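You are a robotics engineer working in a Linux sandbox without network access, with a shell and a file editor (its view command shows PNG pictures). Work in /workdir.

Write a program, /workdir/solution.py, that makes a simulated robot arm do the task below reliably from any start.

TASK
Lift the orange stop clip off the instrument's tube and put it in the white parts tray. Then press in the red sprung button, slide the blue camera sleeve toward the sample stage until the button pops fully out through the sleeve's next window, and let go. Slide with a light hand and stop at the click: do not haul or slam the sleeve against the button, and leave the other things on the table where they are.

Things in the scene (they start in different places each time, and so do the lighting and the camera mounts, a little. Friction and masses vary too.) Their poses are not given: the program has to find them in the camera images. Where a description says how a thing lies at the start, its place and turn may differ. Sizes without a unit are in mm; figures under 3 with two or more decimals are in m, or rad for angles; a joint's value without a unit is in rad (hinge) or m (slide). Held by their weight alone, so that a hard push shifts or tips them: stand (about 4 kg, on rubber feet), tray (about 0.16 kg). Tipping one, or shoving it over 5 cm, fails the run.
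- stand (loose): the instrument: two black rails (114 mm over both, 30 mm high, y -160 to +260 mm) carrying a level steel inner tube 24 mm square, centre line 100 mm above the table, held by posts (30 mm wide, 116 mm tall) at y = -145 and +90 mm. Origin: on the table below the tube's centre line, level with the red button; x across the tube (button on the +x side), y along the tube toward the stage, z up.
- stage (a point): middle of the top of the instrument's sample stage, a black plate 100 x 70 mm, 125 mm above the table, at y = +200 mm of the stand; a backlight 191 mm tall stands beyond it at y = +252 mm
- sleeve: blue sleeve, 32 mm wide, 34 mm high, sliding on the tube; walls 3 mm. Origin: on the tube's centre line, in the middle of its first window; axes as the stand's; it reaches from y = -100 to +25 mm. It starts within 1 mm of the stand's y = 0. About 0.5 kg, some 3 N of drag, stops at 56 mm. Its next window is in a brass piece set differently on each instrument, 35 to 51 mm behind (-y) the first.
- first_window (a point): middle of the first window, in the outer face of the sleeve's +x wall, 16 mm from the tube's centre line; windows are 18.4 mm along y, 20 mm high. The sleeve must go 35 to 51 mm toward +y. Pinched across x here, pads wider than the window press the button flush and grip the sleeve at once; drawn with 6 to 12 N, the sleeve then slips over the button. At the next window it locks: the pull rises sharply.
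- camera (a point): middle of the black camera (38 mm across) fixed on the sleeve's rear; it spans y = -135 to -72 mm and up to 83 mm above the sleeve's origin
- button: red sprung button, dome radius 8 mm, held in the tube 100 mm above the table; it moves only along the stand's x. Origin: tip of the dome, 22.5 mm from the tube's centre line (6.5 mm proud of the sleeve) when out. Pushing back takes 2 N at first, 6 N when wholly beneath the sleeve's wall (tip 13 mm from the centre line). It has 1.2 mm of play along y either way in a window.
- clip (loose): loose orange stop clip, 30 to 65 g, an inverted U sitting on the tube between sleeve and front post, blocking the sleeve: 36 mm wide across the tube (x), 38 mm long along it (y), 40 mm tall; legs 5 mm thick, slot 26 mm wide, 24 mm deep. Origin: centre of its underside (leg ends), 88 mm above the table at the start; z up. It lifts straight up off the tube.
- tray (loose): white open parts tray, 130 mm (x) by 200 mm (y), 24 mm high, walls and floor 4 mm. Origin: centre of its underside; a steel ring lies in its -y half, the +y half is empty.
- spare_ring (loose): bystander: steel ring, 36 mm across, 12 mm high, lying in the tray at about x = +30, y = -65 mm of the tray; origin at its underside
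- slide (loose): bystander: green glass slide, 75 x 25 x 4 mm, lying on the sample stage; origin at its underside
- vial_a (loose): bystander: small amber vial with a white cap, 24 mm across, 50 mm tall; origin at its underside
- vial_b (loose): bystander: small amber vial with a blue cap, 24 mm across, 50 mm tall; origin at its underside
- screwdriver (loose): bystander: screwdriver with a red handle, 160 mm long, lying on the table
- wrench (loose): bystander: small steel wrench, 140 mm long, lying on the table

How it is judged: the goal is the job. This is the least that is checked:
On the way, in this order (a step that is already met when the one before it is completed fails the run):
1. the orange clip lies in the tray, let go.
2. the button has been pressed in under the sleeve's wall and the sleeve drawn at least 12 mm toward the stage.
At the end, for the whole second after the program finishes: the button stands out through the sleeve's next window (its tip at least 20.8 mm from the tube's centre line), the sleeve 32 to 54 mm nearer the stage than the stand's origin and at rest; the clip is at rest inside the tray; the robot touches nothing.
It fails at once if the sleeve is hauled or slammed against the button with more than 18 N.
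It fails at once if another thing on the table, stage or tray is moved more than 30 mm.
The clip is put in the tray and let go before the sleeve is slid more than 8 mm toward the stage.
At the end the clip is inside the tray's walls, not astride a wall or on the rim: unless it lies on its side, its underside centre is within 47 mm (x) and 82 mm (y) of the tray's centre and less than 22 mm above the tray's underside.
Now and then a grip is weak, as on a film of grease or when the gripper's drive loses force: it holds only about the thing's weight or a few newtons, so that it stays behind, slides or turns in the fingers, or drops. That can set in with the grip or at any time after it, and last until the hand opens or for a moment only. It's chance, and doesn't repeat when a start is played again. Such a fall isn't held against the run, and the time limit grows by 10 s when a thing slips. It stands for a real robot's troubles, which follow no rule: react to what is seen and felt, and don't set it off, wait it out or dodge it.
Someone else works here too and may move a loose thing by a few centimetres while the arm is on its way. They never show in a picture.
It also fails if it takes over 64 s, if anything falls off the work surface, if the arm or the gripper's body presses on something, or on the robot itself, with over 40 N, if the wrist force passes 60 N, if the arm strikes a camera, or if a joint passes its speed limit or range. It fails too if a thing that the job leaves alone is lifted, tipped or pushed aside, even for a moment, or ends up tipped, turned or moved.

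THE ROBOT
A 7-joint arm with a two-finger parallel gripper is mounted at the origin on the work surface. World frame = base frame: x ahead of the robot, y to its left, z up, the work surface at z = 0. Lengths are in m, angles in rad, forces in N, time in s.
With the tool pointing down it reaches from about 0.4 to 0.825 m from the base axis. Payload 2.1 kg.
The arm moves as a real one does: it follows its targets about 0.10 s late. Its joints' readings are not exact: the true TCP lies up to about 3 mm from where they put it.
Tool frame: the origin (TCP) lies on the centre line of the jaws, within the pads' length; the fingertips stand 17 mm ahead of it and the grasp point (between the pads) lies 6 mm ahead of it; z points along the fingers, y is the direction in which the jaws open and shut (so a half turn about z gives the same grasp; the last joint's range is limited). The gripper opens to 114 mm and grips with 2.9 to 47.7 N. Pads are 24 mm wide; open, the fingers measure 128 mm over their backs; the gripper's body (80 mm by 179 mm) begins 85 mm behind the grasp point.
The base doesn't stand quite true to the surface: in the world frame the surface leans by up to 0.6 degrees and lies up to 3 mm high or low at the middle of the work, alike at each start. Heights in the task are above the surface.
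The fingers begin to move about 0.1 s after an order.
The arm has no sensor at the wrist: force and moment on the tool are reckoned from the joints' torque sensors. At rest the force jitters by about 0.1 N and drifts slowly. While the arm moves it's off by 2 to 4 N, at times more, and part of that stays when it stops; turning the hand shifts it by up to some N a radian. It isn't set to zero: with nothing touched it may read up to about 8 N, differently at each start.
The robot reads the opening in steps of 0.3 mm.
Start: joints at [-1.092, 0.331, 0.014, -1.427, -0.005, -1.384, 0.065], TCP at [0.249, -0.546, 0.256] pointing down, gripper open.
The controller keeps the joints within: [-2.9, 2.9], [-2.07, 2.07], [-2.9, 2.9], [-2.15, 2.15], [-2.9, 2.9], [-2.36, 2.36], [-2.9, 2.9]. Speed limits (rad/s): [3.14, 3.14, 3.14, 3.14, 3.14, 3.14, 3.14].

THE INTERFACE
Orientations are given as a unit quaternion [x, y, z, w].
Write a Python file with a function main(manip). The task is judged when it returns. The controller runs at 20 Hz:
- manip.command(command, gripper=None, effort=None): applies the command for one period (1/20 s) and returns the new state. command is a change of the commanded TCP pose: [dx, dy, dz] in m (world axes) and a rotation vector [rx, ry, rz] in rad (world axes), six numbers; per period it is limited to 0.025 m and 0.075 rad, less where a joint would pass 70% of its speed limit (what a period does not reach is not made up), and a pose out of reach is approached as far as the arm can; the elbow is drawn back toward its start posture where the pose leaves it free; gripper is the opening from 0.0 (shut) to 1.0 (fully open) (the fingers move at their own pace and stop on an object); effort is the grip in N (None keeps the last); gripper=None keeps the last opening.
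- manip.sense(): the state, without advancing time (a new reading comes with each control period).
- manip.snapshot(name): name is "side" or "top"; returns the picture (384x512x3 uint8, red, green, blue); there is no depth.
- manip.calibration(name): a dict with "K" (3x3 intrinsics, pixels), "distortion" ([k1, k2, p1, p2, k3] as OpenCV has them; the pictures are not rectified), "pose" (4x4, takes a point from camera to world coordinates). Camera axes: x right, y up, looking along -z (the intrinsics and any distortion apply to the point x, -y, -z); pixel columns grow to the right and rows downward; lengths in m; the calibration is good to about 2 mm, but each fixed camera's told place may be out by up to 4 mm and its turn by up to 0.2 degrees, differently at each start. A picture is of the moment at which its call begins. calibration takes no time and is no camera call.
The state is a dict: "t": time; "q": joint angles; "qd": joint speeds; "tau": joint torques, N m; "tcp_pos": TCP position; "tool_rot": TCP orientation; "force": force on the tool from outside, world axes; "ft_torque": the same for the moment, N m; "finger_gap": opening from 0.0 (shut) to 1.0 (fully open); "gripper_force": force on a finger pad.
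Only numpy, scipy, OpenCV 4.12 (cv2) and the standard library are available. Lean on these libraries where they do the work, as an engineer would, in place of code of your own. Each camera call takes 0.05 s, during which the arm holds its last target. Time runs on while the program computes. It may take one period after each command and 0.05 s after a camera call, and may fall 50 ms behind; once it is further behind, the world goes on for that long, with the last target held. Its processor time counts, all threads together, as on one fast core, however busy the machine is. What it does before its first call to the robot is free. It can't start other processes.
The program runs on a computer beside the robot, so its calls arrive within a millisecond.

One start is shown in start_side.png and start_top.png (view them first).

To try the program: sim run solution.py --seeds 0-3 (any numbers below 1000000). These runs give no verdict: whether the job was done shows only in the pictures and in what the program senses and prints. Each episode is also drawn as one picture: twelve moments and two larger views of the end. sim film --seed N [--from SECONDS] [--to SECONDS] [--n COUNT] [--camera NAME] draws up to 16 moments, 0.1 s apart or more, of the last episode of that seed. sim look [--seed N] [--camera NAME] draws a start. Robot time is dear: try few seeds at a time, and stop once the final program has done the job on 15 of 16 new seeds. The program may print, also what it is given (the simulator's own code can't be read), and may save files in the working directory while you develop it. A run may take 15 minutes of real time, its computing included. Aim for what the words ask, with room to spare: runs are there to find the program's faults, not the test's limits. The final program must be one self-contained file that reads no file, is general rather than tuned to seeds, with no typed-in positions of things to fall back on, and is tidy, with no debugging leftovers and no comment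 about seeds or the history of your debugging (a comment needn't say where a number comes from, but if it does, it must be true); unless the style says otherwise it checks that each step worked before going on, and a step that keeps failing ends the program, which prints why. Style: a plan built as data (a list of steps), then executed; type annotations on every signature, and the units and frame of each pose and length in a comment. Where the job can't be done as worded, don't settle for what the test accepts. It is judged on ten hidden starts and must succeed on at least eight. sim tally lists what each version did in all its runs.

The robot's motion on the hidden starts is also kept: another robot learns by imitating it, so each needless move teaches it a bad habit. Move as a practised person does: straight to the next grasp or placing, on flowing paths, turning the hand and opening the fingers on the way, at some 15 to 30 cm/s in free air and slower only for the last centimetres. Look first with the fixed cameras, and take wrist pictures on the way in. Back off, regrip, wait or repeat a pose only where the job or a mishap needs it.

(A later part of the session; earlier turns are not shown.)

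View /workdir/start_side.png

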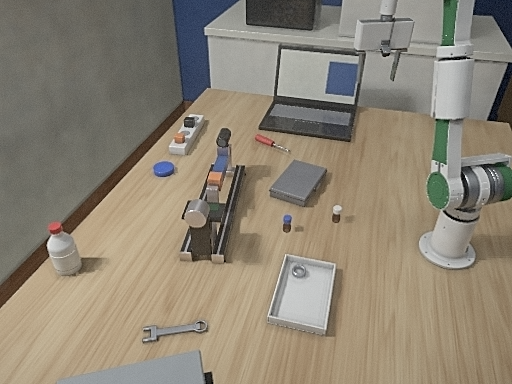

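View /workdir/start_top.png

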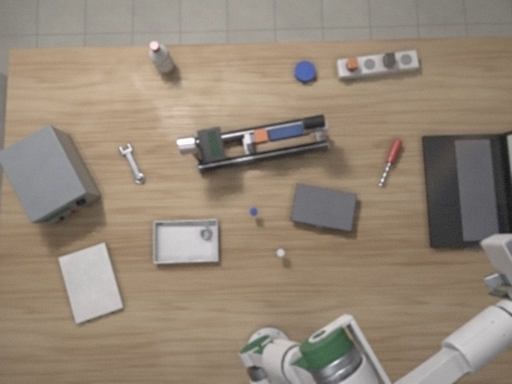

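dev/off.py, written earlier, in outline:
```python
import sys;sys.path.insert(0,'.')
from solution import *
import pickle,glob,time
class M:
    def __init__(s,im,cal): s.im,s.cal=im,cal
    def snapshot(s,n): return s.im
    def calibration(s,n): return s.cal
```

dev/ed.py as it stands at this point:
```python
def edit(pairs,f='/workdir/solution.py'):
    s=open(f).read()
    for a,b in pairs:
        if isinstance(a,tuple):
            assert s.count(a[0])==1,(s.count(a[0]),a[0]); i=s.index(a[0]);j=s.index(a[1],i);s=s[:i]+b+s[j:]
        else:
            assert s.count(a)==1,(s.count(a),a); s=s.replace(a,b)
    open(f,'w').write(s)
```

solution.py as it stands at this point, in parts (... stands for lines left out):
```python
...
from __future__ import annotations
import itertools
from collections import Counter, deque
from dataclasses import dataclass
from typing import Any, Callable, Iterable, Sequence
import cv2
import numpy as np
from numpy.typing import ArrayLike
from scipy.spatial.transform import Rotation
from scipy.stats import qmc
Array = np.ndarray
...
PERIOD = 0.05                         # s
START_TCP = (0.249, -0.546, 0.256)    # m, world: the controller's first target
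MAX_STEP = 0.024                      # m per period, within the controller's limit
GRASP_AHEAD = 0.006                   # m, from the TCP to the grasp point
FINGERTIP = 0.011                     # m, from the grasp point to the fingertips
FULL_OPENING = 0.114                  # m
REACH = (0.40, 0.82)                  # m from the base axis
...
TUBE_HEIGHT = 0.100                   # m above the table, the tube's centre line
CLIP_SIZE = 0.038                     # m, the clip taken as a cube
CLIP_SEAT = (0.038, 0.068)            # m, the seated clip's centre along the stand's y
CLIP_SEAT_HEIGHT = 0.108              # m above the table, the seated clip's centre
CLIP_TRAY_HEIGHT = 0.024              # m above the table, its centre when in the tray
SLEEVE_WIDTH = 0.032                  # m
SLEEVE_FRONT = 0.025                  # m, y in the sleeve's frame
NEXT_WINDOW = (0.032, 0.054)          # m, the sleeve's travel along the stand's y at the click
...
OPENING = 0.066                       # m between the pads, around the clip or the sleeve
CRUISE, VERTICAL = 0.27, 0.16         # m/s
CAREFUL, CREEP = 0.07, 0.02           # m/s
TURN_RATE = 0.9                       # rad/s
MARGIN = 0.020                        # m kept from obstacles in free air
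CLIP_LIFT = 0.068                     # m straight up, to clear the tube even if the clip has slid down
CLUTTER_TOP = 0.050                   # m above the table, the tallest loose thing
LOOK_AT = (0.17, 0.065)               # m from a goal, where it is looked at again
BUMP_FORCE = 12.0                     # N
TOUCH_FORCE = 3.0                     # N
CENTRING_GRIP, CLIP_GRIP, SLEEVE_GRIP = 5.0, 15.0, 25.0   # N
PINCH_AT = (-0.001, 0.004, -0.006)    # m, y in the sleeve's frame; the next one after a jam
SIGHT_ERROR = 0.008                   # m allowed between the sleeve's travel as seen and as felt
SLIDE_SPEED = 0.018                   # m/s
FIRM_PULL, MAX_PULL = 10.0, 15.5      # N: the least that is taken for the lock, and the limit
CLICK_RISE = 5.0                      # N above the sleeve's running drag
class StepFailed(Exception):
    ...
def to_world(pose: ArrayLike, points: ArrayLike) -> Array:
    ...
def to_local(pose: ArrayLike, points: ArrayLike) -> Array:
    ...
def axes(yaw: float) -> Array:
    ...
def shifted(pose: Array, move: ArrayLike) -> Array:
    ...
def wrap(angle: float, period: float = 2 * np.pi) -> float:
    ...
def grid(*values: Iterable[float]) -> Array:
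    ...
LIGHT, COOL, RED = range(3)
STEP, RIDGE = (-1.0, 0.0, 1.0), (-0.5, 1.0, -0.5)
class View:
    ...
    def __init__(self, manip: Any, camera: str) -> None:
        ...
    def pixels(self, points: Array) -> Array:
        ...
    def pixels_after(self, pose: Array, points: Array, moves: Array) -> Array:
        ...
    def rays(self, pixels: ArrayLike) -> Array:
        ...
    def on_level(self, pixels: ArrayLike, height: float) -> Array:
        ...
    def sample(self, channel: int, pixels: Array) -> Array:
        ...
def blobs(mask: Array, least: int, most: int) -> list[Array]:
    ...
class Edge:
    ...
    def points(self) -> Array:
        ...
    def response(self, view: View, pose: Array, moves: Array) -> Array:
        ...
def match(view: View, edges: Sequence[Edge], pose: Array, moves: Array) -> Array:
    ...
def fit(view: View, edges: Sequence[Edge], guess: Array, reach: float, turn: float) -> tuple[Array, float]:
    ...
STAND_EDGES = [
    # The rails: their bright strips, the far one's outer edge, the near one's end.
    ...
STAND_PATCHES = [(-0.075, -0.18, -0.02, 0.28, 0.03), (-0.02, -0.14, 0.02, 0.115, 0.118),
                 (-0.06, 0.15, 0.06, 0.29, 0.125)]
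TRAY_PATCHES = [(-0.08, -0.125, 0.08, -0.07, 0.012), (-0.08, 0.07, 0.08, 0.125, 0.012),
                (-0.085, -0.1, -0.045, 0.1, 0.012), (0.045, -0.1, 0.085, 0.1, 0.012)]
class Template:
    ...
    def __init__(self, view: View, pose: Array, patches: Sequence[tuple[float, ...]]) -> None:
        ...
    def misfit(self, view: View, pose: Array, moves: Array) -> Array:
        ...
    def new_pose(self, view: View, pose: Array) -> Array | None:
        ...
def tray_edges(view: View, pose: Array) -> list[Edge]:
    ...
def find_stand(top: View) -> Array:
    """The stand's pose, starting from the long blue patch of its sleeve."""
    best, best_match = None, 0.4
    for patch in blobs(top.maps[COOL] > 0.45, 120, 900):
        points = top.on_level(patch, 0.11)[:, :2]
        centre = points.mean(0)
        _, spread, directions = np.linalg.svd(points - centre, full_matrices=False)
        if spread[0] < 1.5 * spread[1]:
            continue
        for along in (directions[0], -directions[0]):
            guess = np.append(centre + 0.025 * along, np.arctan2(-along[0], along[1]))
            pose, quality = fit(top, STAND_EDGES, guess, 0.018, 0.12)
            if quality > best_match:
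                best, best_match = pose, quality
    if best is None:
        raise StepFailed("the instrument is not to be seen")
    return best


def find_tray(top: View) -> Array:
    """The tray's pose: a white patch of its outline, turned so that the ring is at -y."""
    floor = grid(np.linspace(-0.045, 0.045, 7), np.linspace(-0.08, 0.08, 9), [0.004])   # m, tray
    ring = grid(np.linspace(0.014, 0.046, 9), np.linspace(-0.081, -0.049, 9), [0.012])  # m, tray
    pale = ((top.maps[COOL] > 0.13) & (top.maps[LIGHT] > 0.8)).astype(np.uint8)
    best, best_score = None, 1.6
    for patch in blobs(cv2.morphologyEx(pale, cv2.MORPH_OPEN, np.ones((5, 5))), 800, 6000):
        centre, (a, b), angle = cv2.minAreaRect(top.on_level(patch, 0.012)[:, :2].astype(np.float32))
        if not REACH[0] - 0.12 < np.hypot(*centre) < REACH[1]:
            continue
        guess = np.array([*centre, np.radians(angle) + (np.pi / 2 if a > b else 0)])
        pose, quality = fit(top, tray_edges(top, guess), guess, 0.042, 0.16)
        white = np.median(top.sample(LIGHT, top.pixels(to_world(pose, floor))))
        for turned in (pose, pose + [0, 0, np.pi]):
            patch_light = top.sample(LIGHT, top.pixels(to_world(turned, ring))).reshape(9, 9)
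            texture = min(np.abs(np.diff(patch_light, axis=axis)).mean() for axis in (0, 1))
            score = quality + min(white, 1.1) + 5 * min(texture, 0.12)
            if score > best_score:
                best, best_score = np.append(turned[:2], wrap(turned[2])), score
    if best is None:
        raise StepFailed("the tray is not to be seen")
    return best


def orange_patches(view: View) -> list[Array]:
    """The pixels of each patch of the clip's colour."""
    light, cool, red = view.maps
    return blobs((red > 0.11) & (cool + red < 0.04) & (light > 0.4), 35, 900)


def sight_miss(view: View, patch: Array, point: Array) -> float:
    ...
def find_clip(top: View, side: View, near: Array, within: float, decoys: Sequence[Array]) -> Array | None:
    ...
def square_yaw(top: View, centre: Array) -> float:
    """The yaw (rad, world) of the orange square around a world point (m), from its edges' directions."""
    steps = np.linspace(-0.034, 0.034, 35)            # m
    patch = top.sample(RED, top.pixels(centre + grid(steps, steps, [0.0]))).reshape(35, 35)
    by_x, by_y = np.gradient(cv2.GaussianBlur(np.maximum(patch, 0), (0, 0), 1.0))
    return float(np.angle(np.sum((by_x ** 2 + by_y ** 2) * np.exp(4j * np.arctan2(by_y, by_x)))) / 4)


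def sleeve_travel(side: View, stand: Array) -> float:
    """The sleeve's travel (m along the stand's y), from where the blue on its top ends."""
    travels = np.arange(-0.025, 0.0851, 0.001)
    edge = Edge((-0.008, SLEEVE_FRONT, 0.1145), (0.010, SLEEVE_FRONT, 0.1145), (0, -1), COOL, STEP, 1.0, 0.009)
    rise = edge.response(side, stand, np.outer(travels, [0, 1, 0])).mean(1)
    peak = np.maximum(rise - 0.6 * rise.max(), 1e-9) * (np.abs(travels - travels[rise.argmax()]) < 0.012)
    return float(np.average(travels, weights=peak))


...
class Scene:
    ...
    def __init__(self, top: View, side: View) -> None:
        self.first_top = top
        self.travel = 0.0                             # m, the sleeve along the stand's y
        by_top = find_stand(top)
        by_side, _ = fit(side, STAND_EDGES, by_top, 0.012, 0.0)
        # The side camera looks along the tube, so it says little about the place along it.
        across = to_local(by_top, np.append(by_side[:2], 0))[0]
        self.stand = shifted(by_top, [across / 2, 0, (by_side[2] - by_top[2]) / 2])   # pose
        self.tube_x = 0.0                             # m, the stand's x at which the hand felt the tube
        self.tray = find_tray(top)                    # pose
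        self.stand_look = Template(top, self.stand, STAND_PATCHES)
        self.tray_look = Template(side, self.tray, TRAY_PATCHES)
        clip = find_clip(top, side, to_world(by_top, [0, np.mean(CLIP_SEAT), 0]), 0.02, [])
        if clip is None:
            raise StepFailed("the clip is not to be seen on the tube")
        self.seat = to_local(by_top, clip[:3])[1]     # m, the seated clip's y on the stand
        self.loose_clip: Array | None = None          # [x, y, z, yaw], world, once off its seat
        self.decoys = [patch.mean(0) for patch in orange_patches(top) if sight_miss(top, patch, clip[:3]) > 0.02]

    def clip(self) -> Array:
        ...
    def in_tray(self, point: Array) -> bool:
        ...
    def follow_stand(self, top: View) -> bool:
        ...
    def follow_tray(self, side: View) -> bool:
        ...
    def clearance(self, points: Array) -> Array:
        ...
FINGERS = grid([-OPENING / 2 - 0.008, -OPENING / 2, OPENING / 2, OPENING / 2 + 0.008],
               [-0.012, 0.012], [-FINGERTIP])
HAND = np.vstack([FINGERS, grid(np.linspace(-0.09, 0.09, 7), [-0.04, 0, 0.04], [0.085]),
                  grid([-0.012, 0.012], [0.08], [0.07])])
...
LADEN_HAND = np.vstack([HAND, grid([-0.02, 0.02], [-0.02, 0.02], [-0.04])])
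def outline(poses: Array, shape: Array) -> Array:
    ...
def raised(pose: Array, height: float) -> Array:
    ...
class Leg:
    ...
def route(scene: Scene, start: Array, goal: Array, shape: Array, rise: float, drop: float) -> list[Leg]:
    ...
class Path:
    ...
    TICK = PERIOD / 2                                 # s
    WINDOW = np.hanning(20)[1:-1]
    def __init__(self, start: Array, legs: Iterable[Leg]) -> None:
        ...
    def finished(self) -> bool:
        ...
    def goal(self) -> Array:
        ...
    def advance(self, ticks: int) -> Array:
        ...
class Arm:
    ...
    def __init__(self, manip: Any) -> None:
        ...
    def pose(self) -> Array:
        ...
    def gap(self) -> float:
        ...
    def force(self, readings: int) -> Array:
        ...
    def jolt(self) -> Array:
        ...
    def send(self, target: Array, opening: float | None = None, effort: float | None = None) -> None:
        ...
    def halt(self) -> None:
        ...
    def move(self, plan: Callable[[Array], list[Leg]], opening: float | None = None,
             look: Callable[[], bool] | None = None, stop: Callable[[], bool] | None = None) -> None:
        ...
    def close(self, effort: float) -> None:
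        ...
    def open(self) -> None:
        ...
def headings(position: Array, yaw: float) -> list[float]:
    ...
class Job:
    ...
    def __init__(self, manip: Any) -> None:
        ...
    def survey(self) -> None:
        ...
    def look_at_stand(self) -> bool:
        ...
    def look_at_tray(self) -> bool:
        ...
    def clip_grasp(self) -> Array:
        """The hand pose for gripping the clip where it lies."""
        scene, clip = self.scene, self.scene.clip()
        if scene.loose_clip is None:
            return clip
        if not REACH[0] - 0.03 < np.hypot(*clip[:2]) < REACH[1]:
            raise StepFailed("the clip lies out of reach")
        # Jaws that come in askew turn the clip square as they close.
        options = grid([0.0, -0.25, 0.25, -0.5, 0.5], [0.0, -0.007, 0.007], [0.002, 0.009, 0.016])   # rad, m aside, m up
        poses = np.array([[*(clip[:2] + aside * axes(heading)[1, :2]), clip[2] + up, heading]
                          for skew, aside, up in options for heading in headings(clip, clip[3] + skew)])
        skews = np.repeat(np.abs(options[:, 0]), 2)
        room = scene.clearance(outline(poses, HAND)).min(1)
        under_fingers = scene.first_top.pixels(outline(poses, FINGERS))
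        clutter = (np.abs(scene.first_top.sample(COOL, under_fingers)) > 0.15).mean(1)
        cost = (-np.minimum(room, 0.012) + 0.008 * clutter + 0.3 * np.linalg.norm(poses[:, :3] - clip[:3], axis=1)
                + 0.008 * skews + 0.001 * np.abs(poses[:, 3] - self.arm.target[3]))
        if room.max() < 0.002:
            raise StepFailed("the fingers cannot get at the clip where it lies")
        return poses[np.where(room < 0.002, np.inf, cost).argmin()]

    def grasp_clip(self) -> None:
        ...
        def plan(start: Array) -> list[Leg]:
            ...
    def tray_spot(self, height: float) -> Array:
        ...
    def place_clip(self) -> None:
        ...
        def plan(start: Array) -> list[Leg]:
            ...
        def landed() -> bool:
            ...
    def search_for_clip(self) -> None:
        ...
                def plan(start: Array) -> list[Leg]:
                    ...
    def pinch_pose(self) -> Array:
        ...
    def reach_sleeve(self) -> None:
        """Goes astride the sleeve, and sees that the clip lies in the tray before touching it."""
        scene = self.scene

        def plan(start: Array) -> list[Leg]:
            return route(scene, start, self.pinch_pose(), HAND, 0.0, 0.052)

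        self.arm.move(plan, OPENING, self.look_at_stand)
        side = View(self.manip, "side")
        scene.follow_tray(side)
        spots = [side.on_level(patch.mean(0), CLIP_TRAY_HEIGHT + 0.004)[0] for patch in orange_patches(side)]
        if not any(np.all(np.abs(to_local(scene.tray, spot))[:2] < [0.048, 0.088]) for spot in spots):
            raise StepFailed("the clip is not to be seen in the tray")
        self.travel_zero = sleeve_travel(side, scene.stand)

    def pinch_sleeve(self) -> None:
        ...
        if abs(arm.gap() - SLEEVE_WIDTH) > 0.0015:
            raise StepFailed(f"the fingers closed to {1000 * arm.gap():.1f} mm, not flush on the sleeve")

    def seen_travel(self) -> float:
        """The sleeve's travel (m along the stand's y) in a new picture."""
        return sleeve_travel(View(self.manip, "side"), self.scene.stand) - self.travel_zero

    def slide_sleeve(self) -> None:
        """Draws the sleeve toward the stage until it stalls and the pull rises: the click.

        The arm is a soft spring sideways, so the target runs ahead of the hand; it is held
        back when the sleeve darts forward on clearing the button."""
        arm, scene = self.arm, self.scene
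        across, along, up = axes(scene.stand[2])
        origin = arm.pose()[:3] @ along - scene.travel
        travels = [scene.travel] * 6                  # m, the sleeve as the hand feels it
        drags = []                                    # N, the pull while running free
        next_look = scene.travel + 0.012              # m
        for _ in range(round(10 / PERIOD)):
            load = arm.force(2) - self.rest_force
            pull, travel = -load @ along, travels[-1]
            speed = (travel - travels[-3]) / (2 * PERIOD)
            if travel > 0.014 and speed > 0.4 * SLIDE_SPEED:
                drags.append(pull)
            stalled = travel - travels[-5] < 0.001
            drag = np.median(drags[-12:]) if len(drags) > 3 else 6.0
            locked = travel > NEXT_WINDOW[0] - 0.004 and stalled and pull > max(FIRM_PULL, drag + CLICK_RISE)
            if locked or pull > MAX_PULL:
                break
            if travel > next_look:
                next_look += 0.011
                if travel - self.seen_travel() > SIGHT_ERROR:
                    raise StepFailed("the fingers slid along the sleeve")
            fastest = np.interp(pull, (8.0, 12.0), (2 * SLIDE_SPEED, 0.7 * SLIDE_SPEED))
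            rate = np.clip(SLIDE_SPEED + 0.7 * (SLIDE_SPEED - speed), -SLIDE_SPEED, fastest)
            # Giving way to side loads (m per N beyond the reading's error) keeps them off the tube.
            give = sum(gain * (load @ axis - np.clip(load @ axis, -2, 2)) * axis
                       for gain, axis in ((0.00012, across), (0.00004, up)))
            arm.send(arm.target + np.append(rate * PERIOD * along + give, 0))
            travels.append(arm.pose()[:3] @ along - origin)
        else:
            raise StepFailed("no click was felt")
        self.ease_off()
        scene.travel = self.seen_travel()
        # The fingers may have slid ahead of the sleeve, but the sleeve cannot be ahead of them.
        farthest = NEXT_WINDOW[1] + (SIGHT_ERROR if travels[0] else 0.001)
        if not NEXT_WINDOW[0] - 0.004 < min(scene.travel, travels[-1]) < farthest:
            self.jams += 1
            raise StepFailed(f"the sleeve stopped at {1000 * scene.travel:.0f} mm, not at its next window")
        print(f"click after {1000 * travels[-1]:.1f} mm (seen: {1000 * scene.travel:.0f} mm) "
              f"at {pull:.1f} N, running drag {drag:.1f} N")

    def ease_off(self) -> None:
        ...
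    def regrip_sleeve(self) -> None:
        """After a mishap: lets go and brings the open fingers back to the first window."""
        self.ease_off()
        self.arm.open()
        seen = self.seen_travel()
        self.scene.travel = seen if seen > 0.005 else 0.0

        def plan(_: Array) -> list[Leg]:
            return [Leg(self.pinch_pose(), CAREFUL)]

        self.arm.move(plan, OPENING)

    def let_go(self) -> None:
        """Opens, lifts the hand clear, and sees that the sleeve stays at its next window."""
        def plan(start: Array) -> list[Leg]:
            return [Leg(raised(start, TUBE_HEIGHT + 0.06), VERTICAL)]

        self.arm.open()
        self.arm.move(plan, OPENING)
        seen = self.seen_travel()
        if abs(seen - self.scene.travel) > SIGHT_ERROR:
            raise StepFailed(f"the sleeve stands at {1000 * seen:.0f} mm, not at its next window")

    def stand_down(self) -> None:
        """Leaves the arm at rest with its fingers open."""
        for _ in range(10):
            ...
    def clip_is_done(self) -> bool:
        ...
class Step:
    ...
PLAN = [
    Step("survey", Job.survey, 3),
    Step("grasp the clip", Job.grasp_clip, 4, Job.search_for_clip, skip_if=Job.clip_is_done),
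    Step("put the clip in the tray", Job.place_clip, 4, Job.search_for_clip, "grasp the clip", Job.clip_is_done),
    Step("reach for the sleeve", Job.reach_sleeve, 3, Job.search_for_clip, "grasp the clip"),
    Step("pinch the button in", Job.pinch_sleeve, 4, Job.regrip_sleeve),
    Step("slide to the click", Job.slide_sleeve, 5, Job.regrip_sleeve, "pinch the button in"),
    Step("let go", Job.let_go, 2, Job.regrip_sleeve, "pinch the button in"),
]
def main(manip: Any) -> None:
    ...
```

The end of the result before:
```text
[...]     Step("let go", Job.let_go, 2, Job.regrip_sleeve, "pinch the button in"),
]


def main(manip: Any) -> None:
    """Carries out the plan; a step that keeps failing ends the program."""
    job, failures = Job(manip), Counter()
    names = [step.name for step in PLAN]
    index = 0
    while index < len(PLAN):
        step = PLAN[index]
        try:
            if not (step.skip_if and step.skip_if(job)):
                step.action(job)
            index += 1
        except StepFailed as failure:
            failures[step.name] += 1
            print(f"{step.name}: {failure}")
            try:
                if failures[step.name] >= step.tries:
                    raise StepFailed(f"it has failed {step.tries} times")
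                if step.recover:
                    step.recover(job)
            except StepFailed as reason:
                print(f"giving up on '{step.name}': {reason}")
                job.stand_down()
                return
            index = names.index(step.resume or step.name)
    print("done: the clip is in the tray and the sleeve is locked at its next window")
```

```bash
cd /workdir; cat > dev/t5.py <<'E'
import sys;sys.path.insert(0,'dev')
from off import *
d=pickle.load(open(sys.argv[1],'rb'));P=d['pics'];S=d['S'];r=[]
L=d['log'];T=np.array([l['t'] for l in L]);Y=np.array([to_local(S,l['tcp_pos'])[1] for l in L])
for tag,n,t,im in P:
    if n=='side' and 'sleeve' in tag or tag=='let_go':
        v=V(im,d['cal'][n]);print(tag,t,np.interp(t,T,Y),sleeve_travel(v,S))
        c=v.pixels(to_world(S,[0,.045,.11])).astype(int)-25
        o=cv2.resize(im[c[1]:c[1]+50,c[0]:c[0]+50,::-1],None,fx=6,fy=6,interpolation=cv2.INTER_CUBIC)
        m=cv2.cvtColor(cv2.resize(np.clip(v.maps[COOL][c[1]:c[1]+50,c[0]:c[0]+50]*220,0,255).astype(np.uint8),None,fx=6,fy=6),cv2.COLOR_GRAY2BGR)
        for u in (v.pixels(to_world(S,grid([-.008,.01],np.arange(0,.111,.01),[.1145])))-c+.5)*6: cv2.circle(m,tuple(u.astype(int)),1,(0,0,255),-1)
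        r.append(np.vstack([o,m]))
cv2.imwrite('dev/o2.png',np.hstack(r[:6]))
E
python3 dev/t5.py dev/log_0.65_0.08_0.28.pkl;python3 dev/plot.py dev/log_*
```

View /workdir/dev/o2.png

View /workdir/dev/o.png

```text
reach_sleeve 9.75 -0.0007867995721307522 0.0021691905811583234
slide_sleeve 11.25 0.012239658814854507 0.005146671438964618
regrip_sleeve 11.65 0.029805696919992467 0.07530033007570155
regrip_sleeve 13.9 0.07213577061793357 0.07717340162995859
regrip_sleeve 15.45 0.07477874451399162 0.07770671596224459
regrip_sleeve 17.0 0.07439297616423453 0.07746184505272909
```

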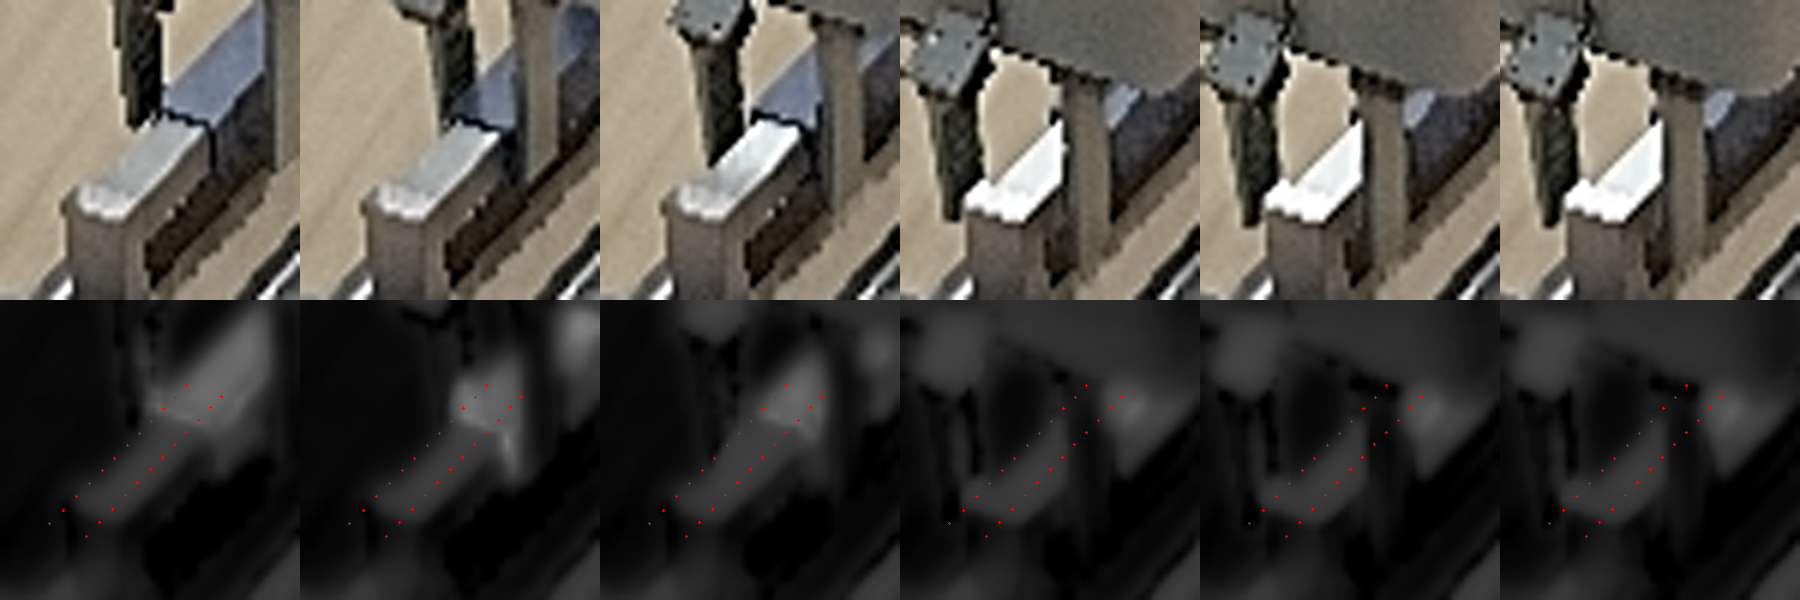

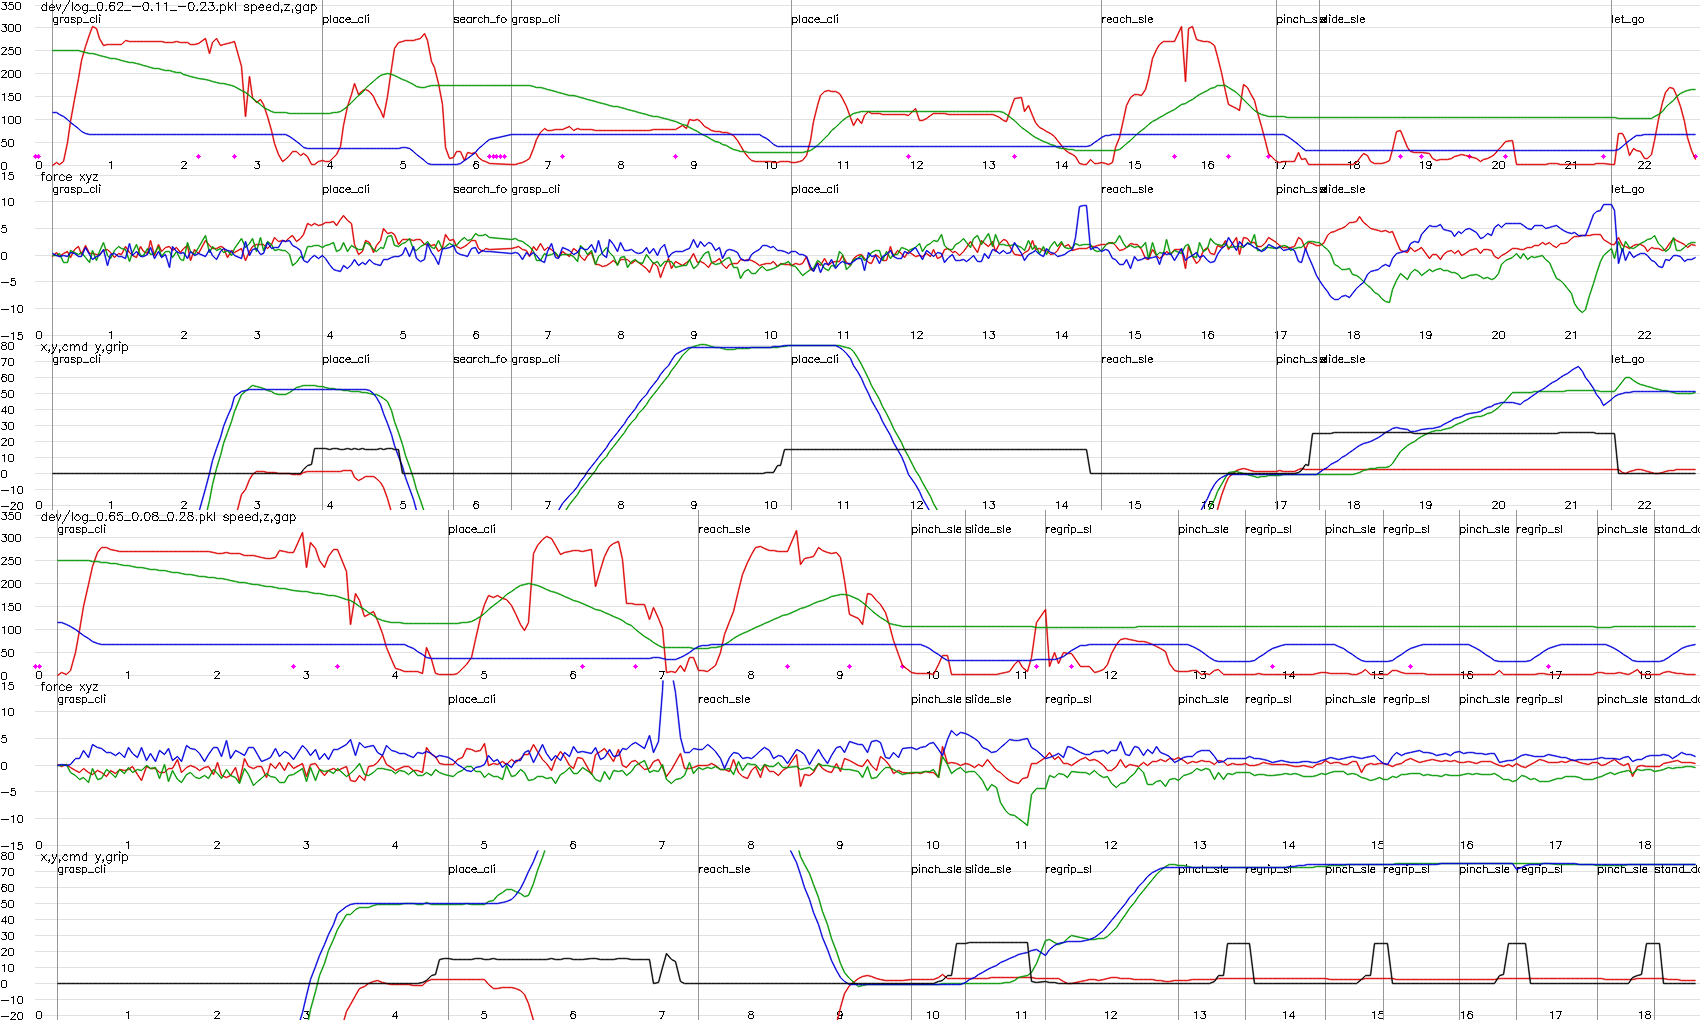

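```bash
cd /workdir; cat > dev/e8.py <<'E'
from ed import edit
edit([
('''def sleeve_travel(side: View, stand: Array) -> float:
    """The sleeve's travel (m along the stand's y), from where the blue on its top ends."""
    travels = np.arange(-0.025, 0.0851, 0.001)
''','''def sleeve_travel(side: View, stand: Array, least: float, most: float) -> float:
    """The sleeve's travel (m along the stand's y, within bounds), from where the blue on its top ends."""
    travels = np.arange(least, most, 0.001)
'''),
("sleeve_travel(side, scene.stand)","sleeve_travel(side, scene.stand, -0.025, 0.03)"),
(('''        """The sleeve's travel (m along the stand's y) in a new picture."""''',"    def slide_sleeve"),'''        """The sleeve's travel (m along the stand's y) in a new picture. It only ever goes
        forward, and the fingers may slide ahead of it but it cannot get far ahead of them."""
        hand = min(to_local(self.scene.stand, self.arm.pose()[:3])[1], NEXT_WINDOW[1] - 0.008)
        least = self.travel_zero + self.scene.travel - 0.012
        most = self.travel_zero + max(hand, self.scene.travel) + 0.018
        return sleeve_travel(View(self.manip, "side"), self.scene.stand, least, most) - self.travel_zero

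'''),
("                if travel - self.seen_travel() > SIGHT_ERROR:\n","                scene.travel = self.seen_travel()\n                if travel - scene.travel > SIGHT_ERROR:\n"),
("        # The fingers may have slid ahead of the sleeve, but the sleeve cannot be ahead of them.\n",""),
(('''        self.ease_off()
        self.arm.open()
        seen''',"    def let_go"),'''        def plan(_: Array) -> list[Leg]:
            return [Leg(self.pinch_pose(), CAREFUL)]

        self.ease_off()
        self.arm.open()
        # Fingers that have slid ahead can hide the sleeve's end, so it is looked at once they are back.
        for _ in range(2):
            self.arm.move(plan, OPENING)
            before, seen = self.scene.travel, self.seen_travel()
            self.scene.travel = seen if seen > 0.005 else 0.0
            if abs(self.scene.travel - before) < 0.005:
                return

'''),
("        options = grid([0.0, -0.25, 0.25, -0.5, 0.5], [0.0, -0.007, 0.007], [0.002, 0.009, 0.016])   # rad, m aside, m up\n",
"        options = grid([0.0, -0.25, 0.25, -0.5, 0.5], [0.0, -0.007, 0.007], [0.002, 0.009, 0.016])   # rad, m, m\n"),
])
E
cd dev; python3 e8.py; cd ..; cat > dev/cap2.py <<'E'
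import pickle
def main(manip):
    d={}
    for n in ('side','top'):
        d[n]=[manip.snapshot(n)]; d[n+'c']=manip.calibration(n)
    pickle.dump(d,open('/workdir/dev/caps/%.5f.pkl'%d['topc']['pose'][0,3],'wb'))
E
mkdir -p dev/caps; sim run dev/cap2.py --seeds 100-129 | tail -1; cat > dev/off6.py <<'E'
import sys;sys.path.insert(0,'dev')
from off import *
ims=[]
for f in sorted(glob.glob('dev/caps/*.pkl')):
    d=pickle.load(open(f,'rb'));top,side=V(d['top'][0],d['topc']),V(d['side'][0],d['sidec']);o=d['top'][0][...,::-1].copy()
    try:
        s=Scene(top,side);bt=find_stand(top)
        smp=lambda v,ch,P:np.median(v.sample(ch,v.pixels(to_world(s.stand,P))))
        sl=grid([-.006,0,.006],[-.05,-.03,-.01],[.117]);cl=grid([-.008,0,.008],[.045,.053,.06],[.128])
        class A: target=s.clip()
        j=Job.__new__(Job);j.scene=s;j.arm=A;sp=j.tray_spot(.024)
        print(s.stand,s.tray,'m',match(top,STAND_EDGES,bt,Z),match(top,tray_edges(top,s.tray),s.tray,Z),'dx %.1f seat %.0f'%(to_local(bt,[*s.stand[:2],0])[0]*1e3,s.seat*1e3),'blue %.2f %.2f or %.2f %.2f'%(smp(top,COOL,sl),smp(side,COOL,sl),smp(top,RED,cl),smp(side,RED,cl)),'white %.2f'%np.median(top.sample(LIGHT,top.pixels(to_world(s.tray,grid([-.03,0,.03],[0,.04],[0]))))),to_local(s.tray,sp[:3])[:2],round(sp[3]-s.tray[2],1),'r %.3f room %.3f'%(np.hypot(*sp[:2]),s.clearance(outline(sp[None],HAND)).min()))
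        for p,P in ((s.tray,[[.065,.1,.024],[.065,-.1,.024],[-.065,-.1,.024],[-.065,.1,.024]]),(s.stand,[[0,0,.117],[0,.2,.125]])): cv2.polylines(o,[top.pixels(to_world(p,P)).round().astype(np.int32)],True,(0,255,0))
        cv2.circle(o,tuple(top.pixels(sp[:3]).astype(int)),3,(0,0,255),-1)
    except StepFailed as e: print(f,e)
    ims.append(o[70:310,110:430])
ims+=[ims[0]*0]*(-len(ims)%5)
cv2.imwrite('dev/o.png',np.vstack([np.hstack(ims[i:i+5]) for i in range(0,len(ims),5)]))
E
python3 dev/off6.py
```

View /workdir/dev/o.png

```text
30 run
[ 0.665 -0.108  0.127] [ 0.375  0.284 -0.014] m [0.875] [1.] dx 4.3 seat 50 blue 0.65 0.68 or 0.21 0.25 white 1.42 [-0.    0.04] 0.0 r 0.496 room 0.020
[ 0.624 -0.038 -0.   ] [ 0.34  -0.293 -0.042] m [0.851] [1.] dx -2.3 seat 50 blue 0.71 0.84 or 0.21 0.26 white 1.15 [0.   0.04] -0.0 r 0.425 room 0.020
[ 0.674 -0.039  0.097] [ 0.513 -0.19   0.044] m [0.882] [1.] dx 0.8 seat 49 blue 0.62 0.92 or 0.20 0.24 white 1.23 [-0.    0.04] -0.0 r 0.533 room 0.020
[ 0.613 -0.072 -0.117] [0.427 0.22  0.069] m [0.849] [1.] dx 3.6 seat 52 blue 0.59 0.83 or 0.22 0.26 white 1.37 [-0.    0.04] 0.0 r 0.497 room 0.020
[ 0.625  0.057 -0.193] [0.427 0.195 0.098] m [0.863] [1.] dx 0.4 seat 53 blue 0.77 0.88 or 0.20 0.21 white 1.52 [0.   0.04] 0.0 r 0.484 room 0.020
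[ 0.64  -0.027 -0.015] [ 0.33   0.319 -0.044] m [0.877] [1.] dx 0.4 seat 49 blue 0.73 0.68 or 0.23 0.24 white 1.57 [0.   0.04] 0.0 r 0.489 room 0.020
[ 0.636  0.051 -0.077] [0.394 0.177 0.082] m [0.865] [0.989] dx -0.2 seat 52 blue 0.62 0.46 or 0.21 0.16 white 1.31 [-0.    0.04] 0.0 r 0.447 room 0.020
[ 0.62  -0.023  0.045] [ 0.434  0.2   -0.035] m [0.873] [1.] dx -0.3 seat 57 blue 0.66 0.85 or 0.27 0.29 white 1.37 [-0.    0.04] 0.0 r 0.497 room 0.020
[ 0.628 -0.062 -0.128] [ 0.503  0.206 -0.042] m [0.847] [1.] dx -1.5 seat 56 blue 0.65 0.89 or 0.22 0.23 white 1.41 [0.   0.04] 0.0 r 0.562 room 0.020
[0.588 0.106 0.194] [ 0.358  0.248 -0.057] m [0.812] [1.] dx 0.5 seat 50 blue 0.54 0.87 or 0.20 0.23 white 1.40 [-0.    0.04] 0.0 r 0.461 room 0.020
[ 0.633 -0.015  0.031] [0.413 0.262 0.06 ] m [0.9] [1.] dx 4.9 seat 55 blue 0.64 0.82 or 0.22 0.23 white 1.36 [-0.    0.04] 0.0 r 0.510 room 0.020
[0.666 0.008 0.003] [ 0.409 -0.218 -0.002] m [0.869] [1.] dx 5.4 seat 56 blue 0.69 0.56 or 0.20 0.15 white 1.48 [-0.    0.04] 0.0 r 0.446 room 0.020
[ 0.659  0.031 -0.115] [ 0.427  0.179 -0.   ] m [0.847] [1.] dx 0.9 seat 49 blue 0.75 0.87 or 0.23 0.26 white 1.40 [0.   0.04] 0.0 r 0.480 room 0.020
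[ 0.615 -0.023  0.038] [ 0.33  -0.291  0.079] m [0.905] [1.] dx 0.1 seat 56 blue 0.69 0.84 or 0.26 0.26 white 1.53 [-0.    0.04] 0.0 r 0.412 room 0.020
[ 0.553  0.043 -0.066] [ 0.348 -0.319  0.045] m [0.873] [1.] dx -1.5 seat 51 blue 0.64 0.87 or 0.22 0.23 white 1.49 [-0.    0.04] 0.0 r 0.444 room 0.020
[ 0.655 -0.089 -0.126] [ 0.445 -0.201  0.053] m [0.88] [1.] dx -2.3 seat 54 blue 0.69 0.83 or 0.25 0.29 white 1.36 [0.   0.04] -0.0 r 0.472 room 0.020
[ 0.674 -0.08   0.146] [ 0.483  0.088 -0.04 ] m [0.876] [1.] dx -1.3 seat 50 blue 0.77 0.86 or 0.22 0.25 white 1.22 [-0.    0.04] 0.0 r 0.501 room 0.019
[ 0.66  -0.15   0.066] [0.325 0.288 0.009] m [0.854] [1.] dx 1.7 seat 51 blue 0.64 0.90 or 0.20 0.24 white 1.28 [-0.    0.04] 0.0 r 0.461 room 0.020
[ 0.619 -0.067  0.163] [0.358 0.264 0.062] m [0.885] [1.] dx -2.8 seat 53 blue 0.58 0.87 or 0.13 0.19 white 1.25 [0.   0.04] 0.0 r 0.467 room 0.020
[ 0.68  -0.083 -0.057] [ 0.476 -0.24   0.079] m [0.846] [1.] dx 0.3 seat 50 blue 0.63 0.47 or 0.19 0.12 white 1.56 [0.   0.04] -0.0 r 0.514 room 0.020
[ 0.593 -0.058 -0.061] [0.428 0.09  0.104] m [0.874] [1.] dx 1.1 seat 49 blue 0.67 0.89 or 0.16 0.24 white 1.35 [-0.    0.04] 0.0 r 0.443 room 0.020
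[ 0.615  0.017 -0.179] [0.43  0.207 0.02 ] m [0.794] [1.] dx 0.8 seat 52 blue 0.63 0.80 or 0.24 0.25 white 1.35 [-0.    0.04] 0.0 r 0.495 room 0.020
[ 0.636 -0.077 -0.146] [ 0.465  0.298 -0.058] m [0.939] [1.] dx 1.6 seat 54 blue 0.67 0.75 or 0.24 0.26 white 1.31 [-0.    0.04] 0.0 r 0.576 room 0.020
[ 0.598 -0.103 -0.143] [ 0.373 -0.199  0.029] m [0.917] [1.] dx -0.8 seat 49 blue 0.64 0.82 or 0.27 0.27 white 1.44 [-0.     0.025] 0.0 r 0.411 room 0.020
[ 0.579 -0.019  0.159] [0.326 0.3   0.086] m [0.918] [1.] dx -0.6 seat 55 blue 0.67 0.66 or 0.28 0.29 white 1.15 [-0.    0.04] 0.0 r 0.469 room 0.020
[ 0.692 -0.011  0.099] [0.447 0.251 0.047] m [0.914] [1.] dx -6.9 seat 56 blue 0.71 0.70 or 0.20 0.16 white 1.26 [0.   0.04] 0.0 r 0.532 room 0.020
[ 0.636 -0.167  0.083] [ 0.415 -0.098 -0.041] m [0.93] [1.] dx 1.7 seat 52 blue 0.79 0.86 or 0.25 0.27 white 1.32 [-0.    0.04] 0.0 r 0.420 room 0.020
[ 0.588 -0.098  0.181] [ 0.314  0.338 -0.098] m [0.828] [0.996] dx 0.9 seat 51 blue 0.54 0.83 or 0.24 0.27 white 1.45 [0.   0.04] 0.0 r 0.494 room 0.020
[ 0.631  0.001 -0.037] [ 0.374 -0.271 -0.084] m [0.849] [1.] dx -0.7 seat 53 blue 0.71 0.89 or 0.21 0.25 white 1.53 [-0.    0.04] 0.0 r 0.443 room 0.020
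[ 0.637 -0.207  0.062] [ 0.369 -0.209 -0.024] m [0.856] [1.] dx 3.1 seat 51 blue 0.72 0.74 or 0.23 0.24 white 1.52 [-0.     0.025] -0.0 r 0.413 room 0.020
```

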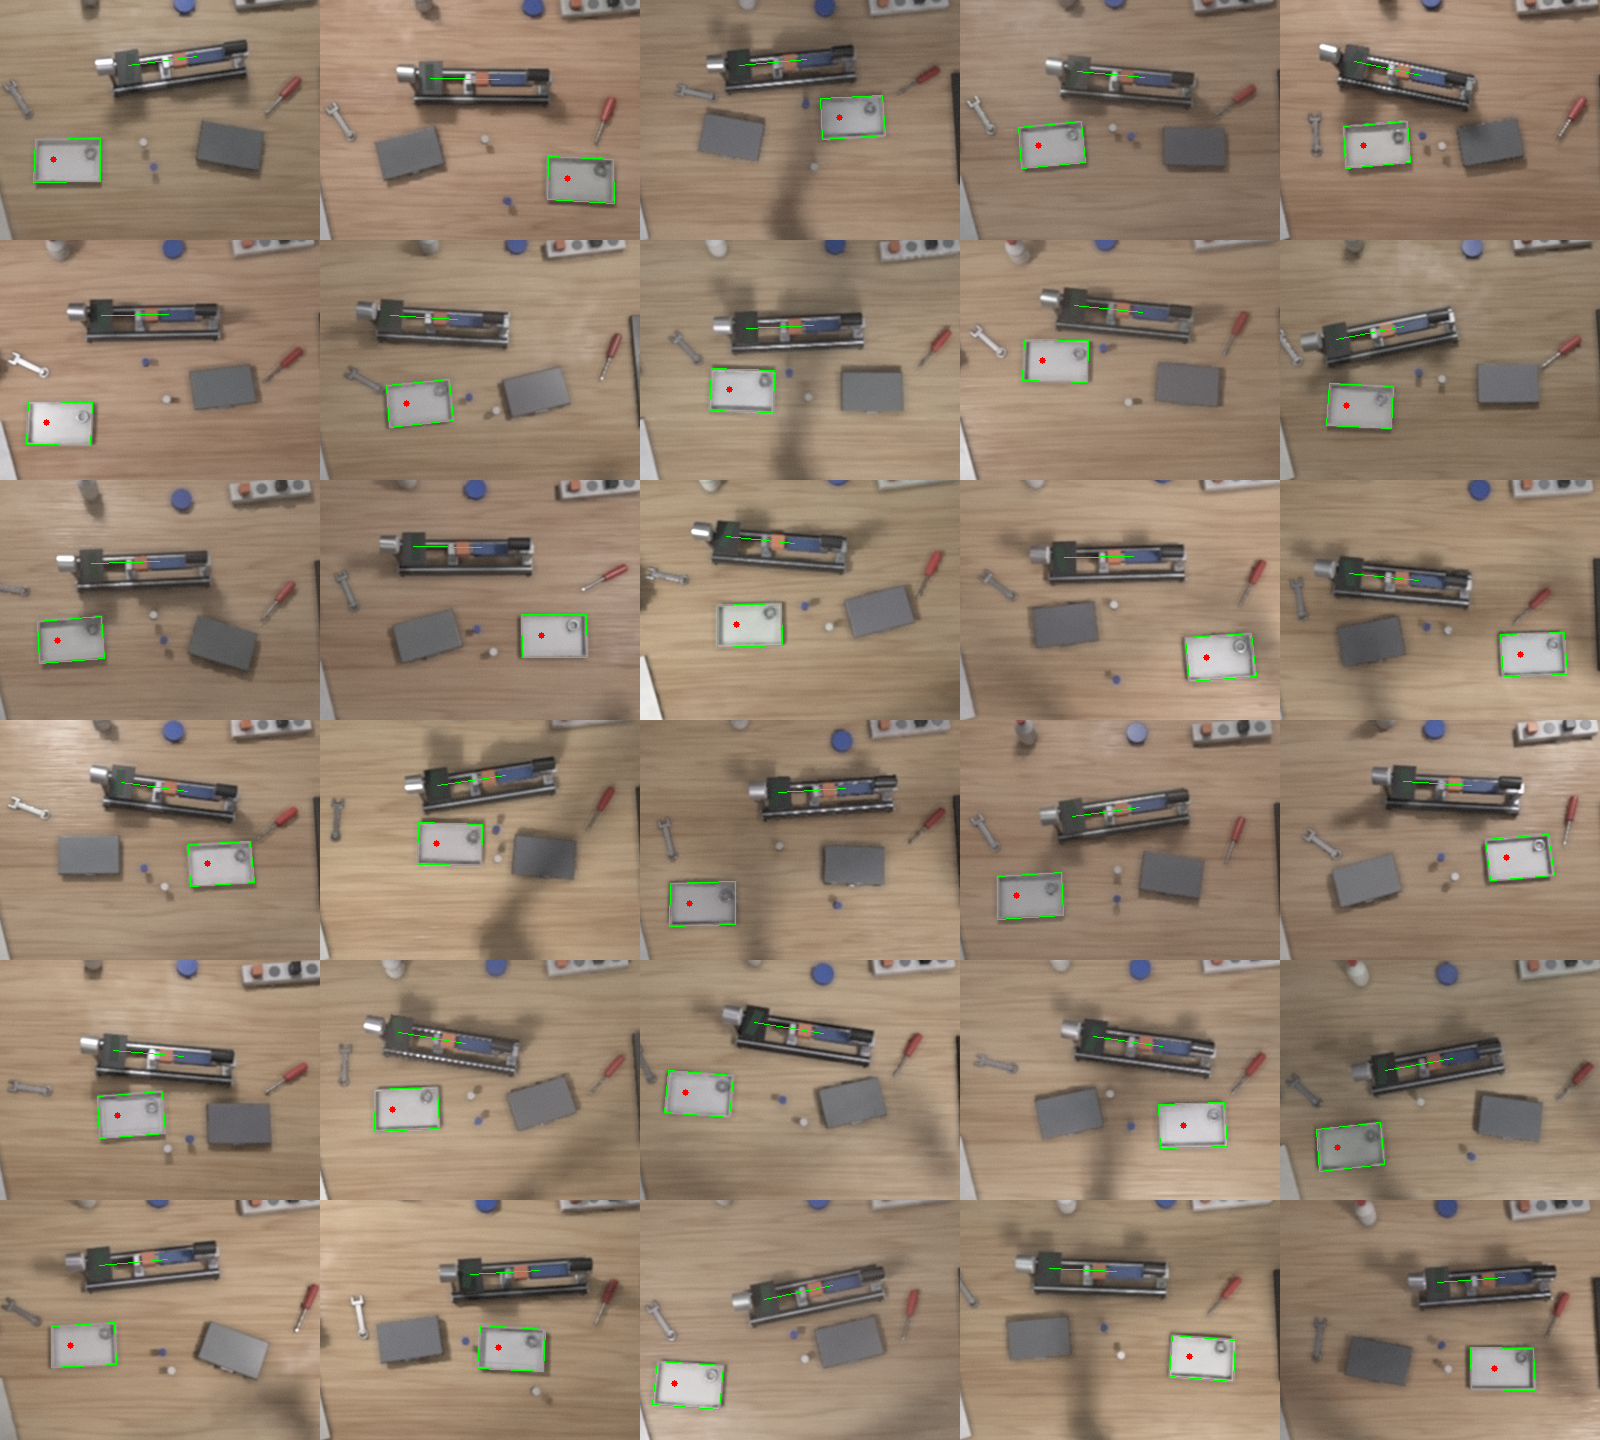

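```bash
cd /workdir; cat > dev/e9.py <<'E'
from ed import edit
edit([
(('''    """The stand's pose, starting from''',"def find_tray("),'''    """The stand's pose, starting from the long blue patch of its sleeve."""
    for blue in (0.45, 0.39, 0.33):                   # glare pales the sleeve
        best, best_match = None, 0.55
        for patch in blobs(top.maps[COOL] > blue, 120, 900):
            points = top.on_level(patch, 0.11)[:, :2]
            centre = points.mean(0)
            _, spread, directions = np.linalg.svd(points - centre, full_matrices=False)
            if spread[0] < 1.5 * spread[1]:
                continue
            for along in (directions[0], -directions[0]):
                guess = np.append(centre + 0.025 * along, np.arctan2(-along[0], along[1]))
                pose, quality = fit(top, STAND_EDGES, guess, 0.018, 0.12)
                if quality > best_match:
                    best, best_match = pose, quality
        if best is not None:
            return best
    raise StepFailed("the instrument is not to be seen")


def find_seat(top: View, stand: Array) -> float:
    """The seated clip's centre (m along the stand's y): the reddest stretch above the tube."""
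    seats = np.arange(*CLIP_SEAT, 0.001)
    face = grid(np.linspace(-0.01, 0.01, 3), np.linspace(-0.019, 0.019, 13), [0.128])   # m, stand, at y = 0
    redness = top.sample(RED, top.pixels_after(stand, face, np.outer(seats, [0, 1, 0]))).mean(1)
    if redness.max() < 0:
        raise StepFailed("the clip is not to be seen on the tube")
    return float(seats[redness.argmax()])


'''),
('''    """The pixels of each patch of the clip's colour."""''','''    """The pixels of each patch of the clip's colour, in full and as paled by glare."""'''),
("    return blobs((red > 0.11) & (cool + red < 0.04) & (light > 0.4), 35, 900)",
"    return [patch for least in (0.11, 0.07)\n            for patch in blobs((red > least) & (cool + red < 0.07) & (light > 0.4), 35, 900)]"),
(("        clip = find_clip(top, side, to_world(by_top","        self.loose_clip: Array"),"        self.seat = find_seat(top, by_top)            # m, the seated clip's y on the stand\n"),
("        self.decoys = [patch.mean(0) for patch in orange_patches(top) if sight_miss(top, patch, clip[:3]) > 0.02]",
"        self.decoys = [patch.mean(0) for patch in orange_patches(top)\n                       if sight_miss(top, patch, self.clip()[:3]) > 0.03]"),
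])
E
cd dev; python3 e9.py; cd ..; sed -i "s/'r %.3f room/len(orange_patches(top)),len(orange_patches(side)),find_clip(top,side,s.clip()[:3],.3,s.decoys)[:3]-s.clip()[:3],'r %.3f room/" dev/off6.py; python3 dev/off6.py | cut -c55-; mv dev/log_* dev/old; . dev/mk.sh; mk 15 ".1,-.095,3,.003,.033"; cat dev/f15.txt
```

```text
] [1.] dx 4.3 seat 50 blue 0.65 0.68 or 0.21 0.25 white 1.42 [-0.    0.04] 0.0 6 8 [-0.005 -0.001  0.009] r 0.496 room 0.020
] [1.] dx -2.3 seat 48 blue 0.71 0.84 or 0.21 0.26 white 1.15 [0.   0.04] -0.0 6 8 [0.    0.001 0.012] r 0.425 room 0.020
] [1.] dx 0.8 seat 49 blue 0.62 0.92 or 0.20 0.24 white 1.23 [-0.    0.04] -0.0 6 8 [0.002 0.001 0.003] r 0.533 room 0.020
1.] dx 3.6 seat 51 blue 0.59 0.83 or 0.22 0.26 white 1.37 [-0.    0.04] 0.0 7 10 [-0.003  0.001  0.01 ] r 0.497 room 0.020
1.] dx 0.4 seat 52 blue 0.77 0.88 or 0.20 0.21 white 1.52 [0.   0.04] 0.0 6 10 [-0.005  0.002  0.014] r 0.484 room 0.020
] [1.] dx 0.4 seat 49 blue 0.73 0.68 or 0.23 0.24 white 1.57 [0.   0.04] 0.0 7 8 [0.002 0.    0.005] r 0.489 room 0.020
0.989] dx -0.2 seat 52 blue 0.62 0.46 or 0.21 0.16 white 1.31 [-0.    0.04] 0.0 6 6 [-0.001 -0.     0.014] r 0.447 room 0.020
] [1.] dx -0.3 seat 57 blue 0.66 0.85 or 0.27 0.29 white 1.37 [-0.    0.04] 0.0 6 8 [-0.     0.     0.008] r 0.497 room 0.020
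] [1.] dx -1.5 seat 56 blue 0.65 0.89 or 0.22 0.23 white 1.41 [0.   0.04] 0.0 7 12 [ 0.005 -0.     0.001] r 0.562 room 0.020
1.] dx 0.5 seat 50 blue 0.54 0.87 or 0.20 0.23 white 1.40 [-0.    0.04] 0.0 7 9 [-0.004 -0.001  0.011] r 0.461 room 0.020
] dx 4.9 seat 55 blue 0.64 0.82 or 0.22 0.23 white 1.36 [-0.    0.04] 0.0 6 9 [-0.003  0.001 -0.   ] r 0.510 room 0.020
1.] dx 5.4 seat 55 blue 0.69 0.56 or 0.20 0.15 white 1.48 [-0.    0.04] 0.0 6 6 [-0.004  0.001  0.011] r 0.446 room 0.020
] [1.] dx 0.9 seat 48 blue 0.75 0.87 or 0.23 0.26 white 1.40 [0.   0.04] 0.0 7 10 [0.001 0.002 0.006] r 0.480 room 0.020
] [1.] dx 0.1 seat 57 blue 0.69 0.84 or 0.26 0.26 white 1.53 [-0.    0.04] 0.0 7 6 [-0.    -0.     0.013] r 0.412 room 0.020
] [1.] dx -1.5 seat 50 blue 0.64 0.87 or 0.22 0.23 white 1.49 [-0.    0.04] 0.0 6 9 [ 0.     0.001 -0.003] r 0.444 room 0.020
 [1.] dx -2.3 seat 54 blue 0.69 0.83 or 0.25 0.29 white 1.36 [0.   0.04] -0.0 6 7 [0.002 0.    0.009] r 0.472 room 0.020
] [1.] dx -1.3 seat 49 blue 0.77 0.86 or 0.22 0.25 white 1.22 [-0.    0.04] 0.0 6 8 [0.001 0.001 0.009] r 0.501 room 0.019
1.] dx 1.7 seat 53 blue 0.64 0.90 or 0.20 0.24 white 1.28 [-0.    0.04] 0.0 6 8 [-0.    -0.002  0.005] r 0.461 room 0.020
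1.] dx -2.8 seat 54 blue 0.58 0.87 or 0.13 0.19 white 1.25 [0.   0.04] 0.0 6 8 [-0.004 -0.001  0.013] r 0.467 room 0.020
] [1.] dx 0.3 seat 51 blue 0.63 0.47 or 0.19 0.12 white 1.56 [0.   0.04] -0.0 6 9 [ 0.    -0.001  0.006] r 0.514 room 0.020
1.] dx 1.1 seat 49 blue 0.67 0.89 or 0.16 0.24 white 1.35 [-0.    0.04] 0.0 6 6 [-0.003  0.     0.002] r 0.443 room 0.020
1.] dx 0.8 seat 51 blue 0.63 0.80 or 0.24 0.25 white 1.35 [-0.    0.04] 0.0 7 9 [-0.     0.001 -0.003] r 0.495 room 0.020
] [1.] dx 1.6 seat 55 blue 0.67 0.75 or 0.24 0.26 white 1.31 [-0.    0.04] 0.0 6 8 [ 0.002 -0.001  0.009] r 0.576 room 0.020
] [1.] dx -0.8 seat 49 blue 0.64 0.82 or 0.27 0.27 white 1.44 [-0.     0.025] 0.0 8 11 [0.001 0.    0.001] r 0.411 room 0.020
1.] dx -0.6 seat 56 blue 0.67 0.66 or 0.28 0.29 white 1.15 [-0.    0.04] 0.0 8 9 [-0.002 -0.001  0.007] r 0.469 room 0.020
1.] dx -6.9 seat 57 blue 0.71 0.70 or 0.20 0.16 white 1.26 [0.   0.04] 0.0 6 8 [ 0.008 -0.     0.005] r 0.532 room 0.020
 [1.] dx 1.7 seat 53 blue 0.79 0.86 or 0.25 0.27 white 1.32 [-0.    0.04] 0.0 12 8 [-0.003 -0.001  0.004] r 0.420 room 0.020
] [0.996] dx 0.9 seat 52 blue 0.54 0.83 or 0.24 0.27 white 1.45 [0.   0.04] 0.0 7 13 [-0.002 -0.001  0.011] r 0.494 room 0.020
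] [1.] dx -0.7 seat 53 blue 0.71 0.89 or 0.21 0.25 white 1.53 [-0.    0.04] 0.0 7 11 [-0.002 -0.     0.001] r 0.443 room 0.020
] [1.] dx 3.1 seat 51 blue 0.72 0.74 or 0.23 0.24 white 1.52 [-0.     0.025] -0.0 7 9 [-0.005 -0.001  0.006] r 0.413 room 0.020
seed 15: ran (19.28 s, 0.08 s of it while the program computed)
  peaks (forces smoothed over 0.04 s; joint_speed as a share of its limit): {'wrist_N': 17.7, 'joint_speed': 0.26}
  printed:
    INJECT drop [-0.259  0.197  0.094]
    INJECT slip [0.003 0.003 0.099]
    slide to the click: the fingers slid along the sleeve
    click after 42.0 mm (seen: 42 mm) at 12.8 N, running drag 7.7 N
    done: the clip is in the tray and the sleeve is locked at its next window
    /workdir/dev/log_0.65_0.08_0.28.pkl tube_x 2.1
seed 15 drawn, picture: /workdir/pics/film_62_15.png
1 run
```

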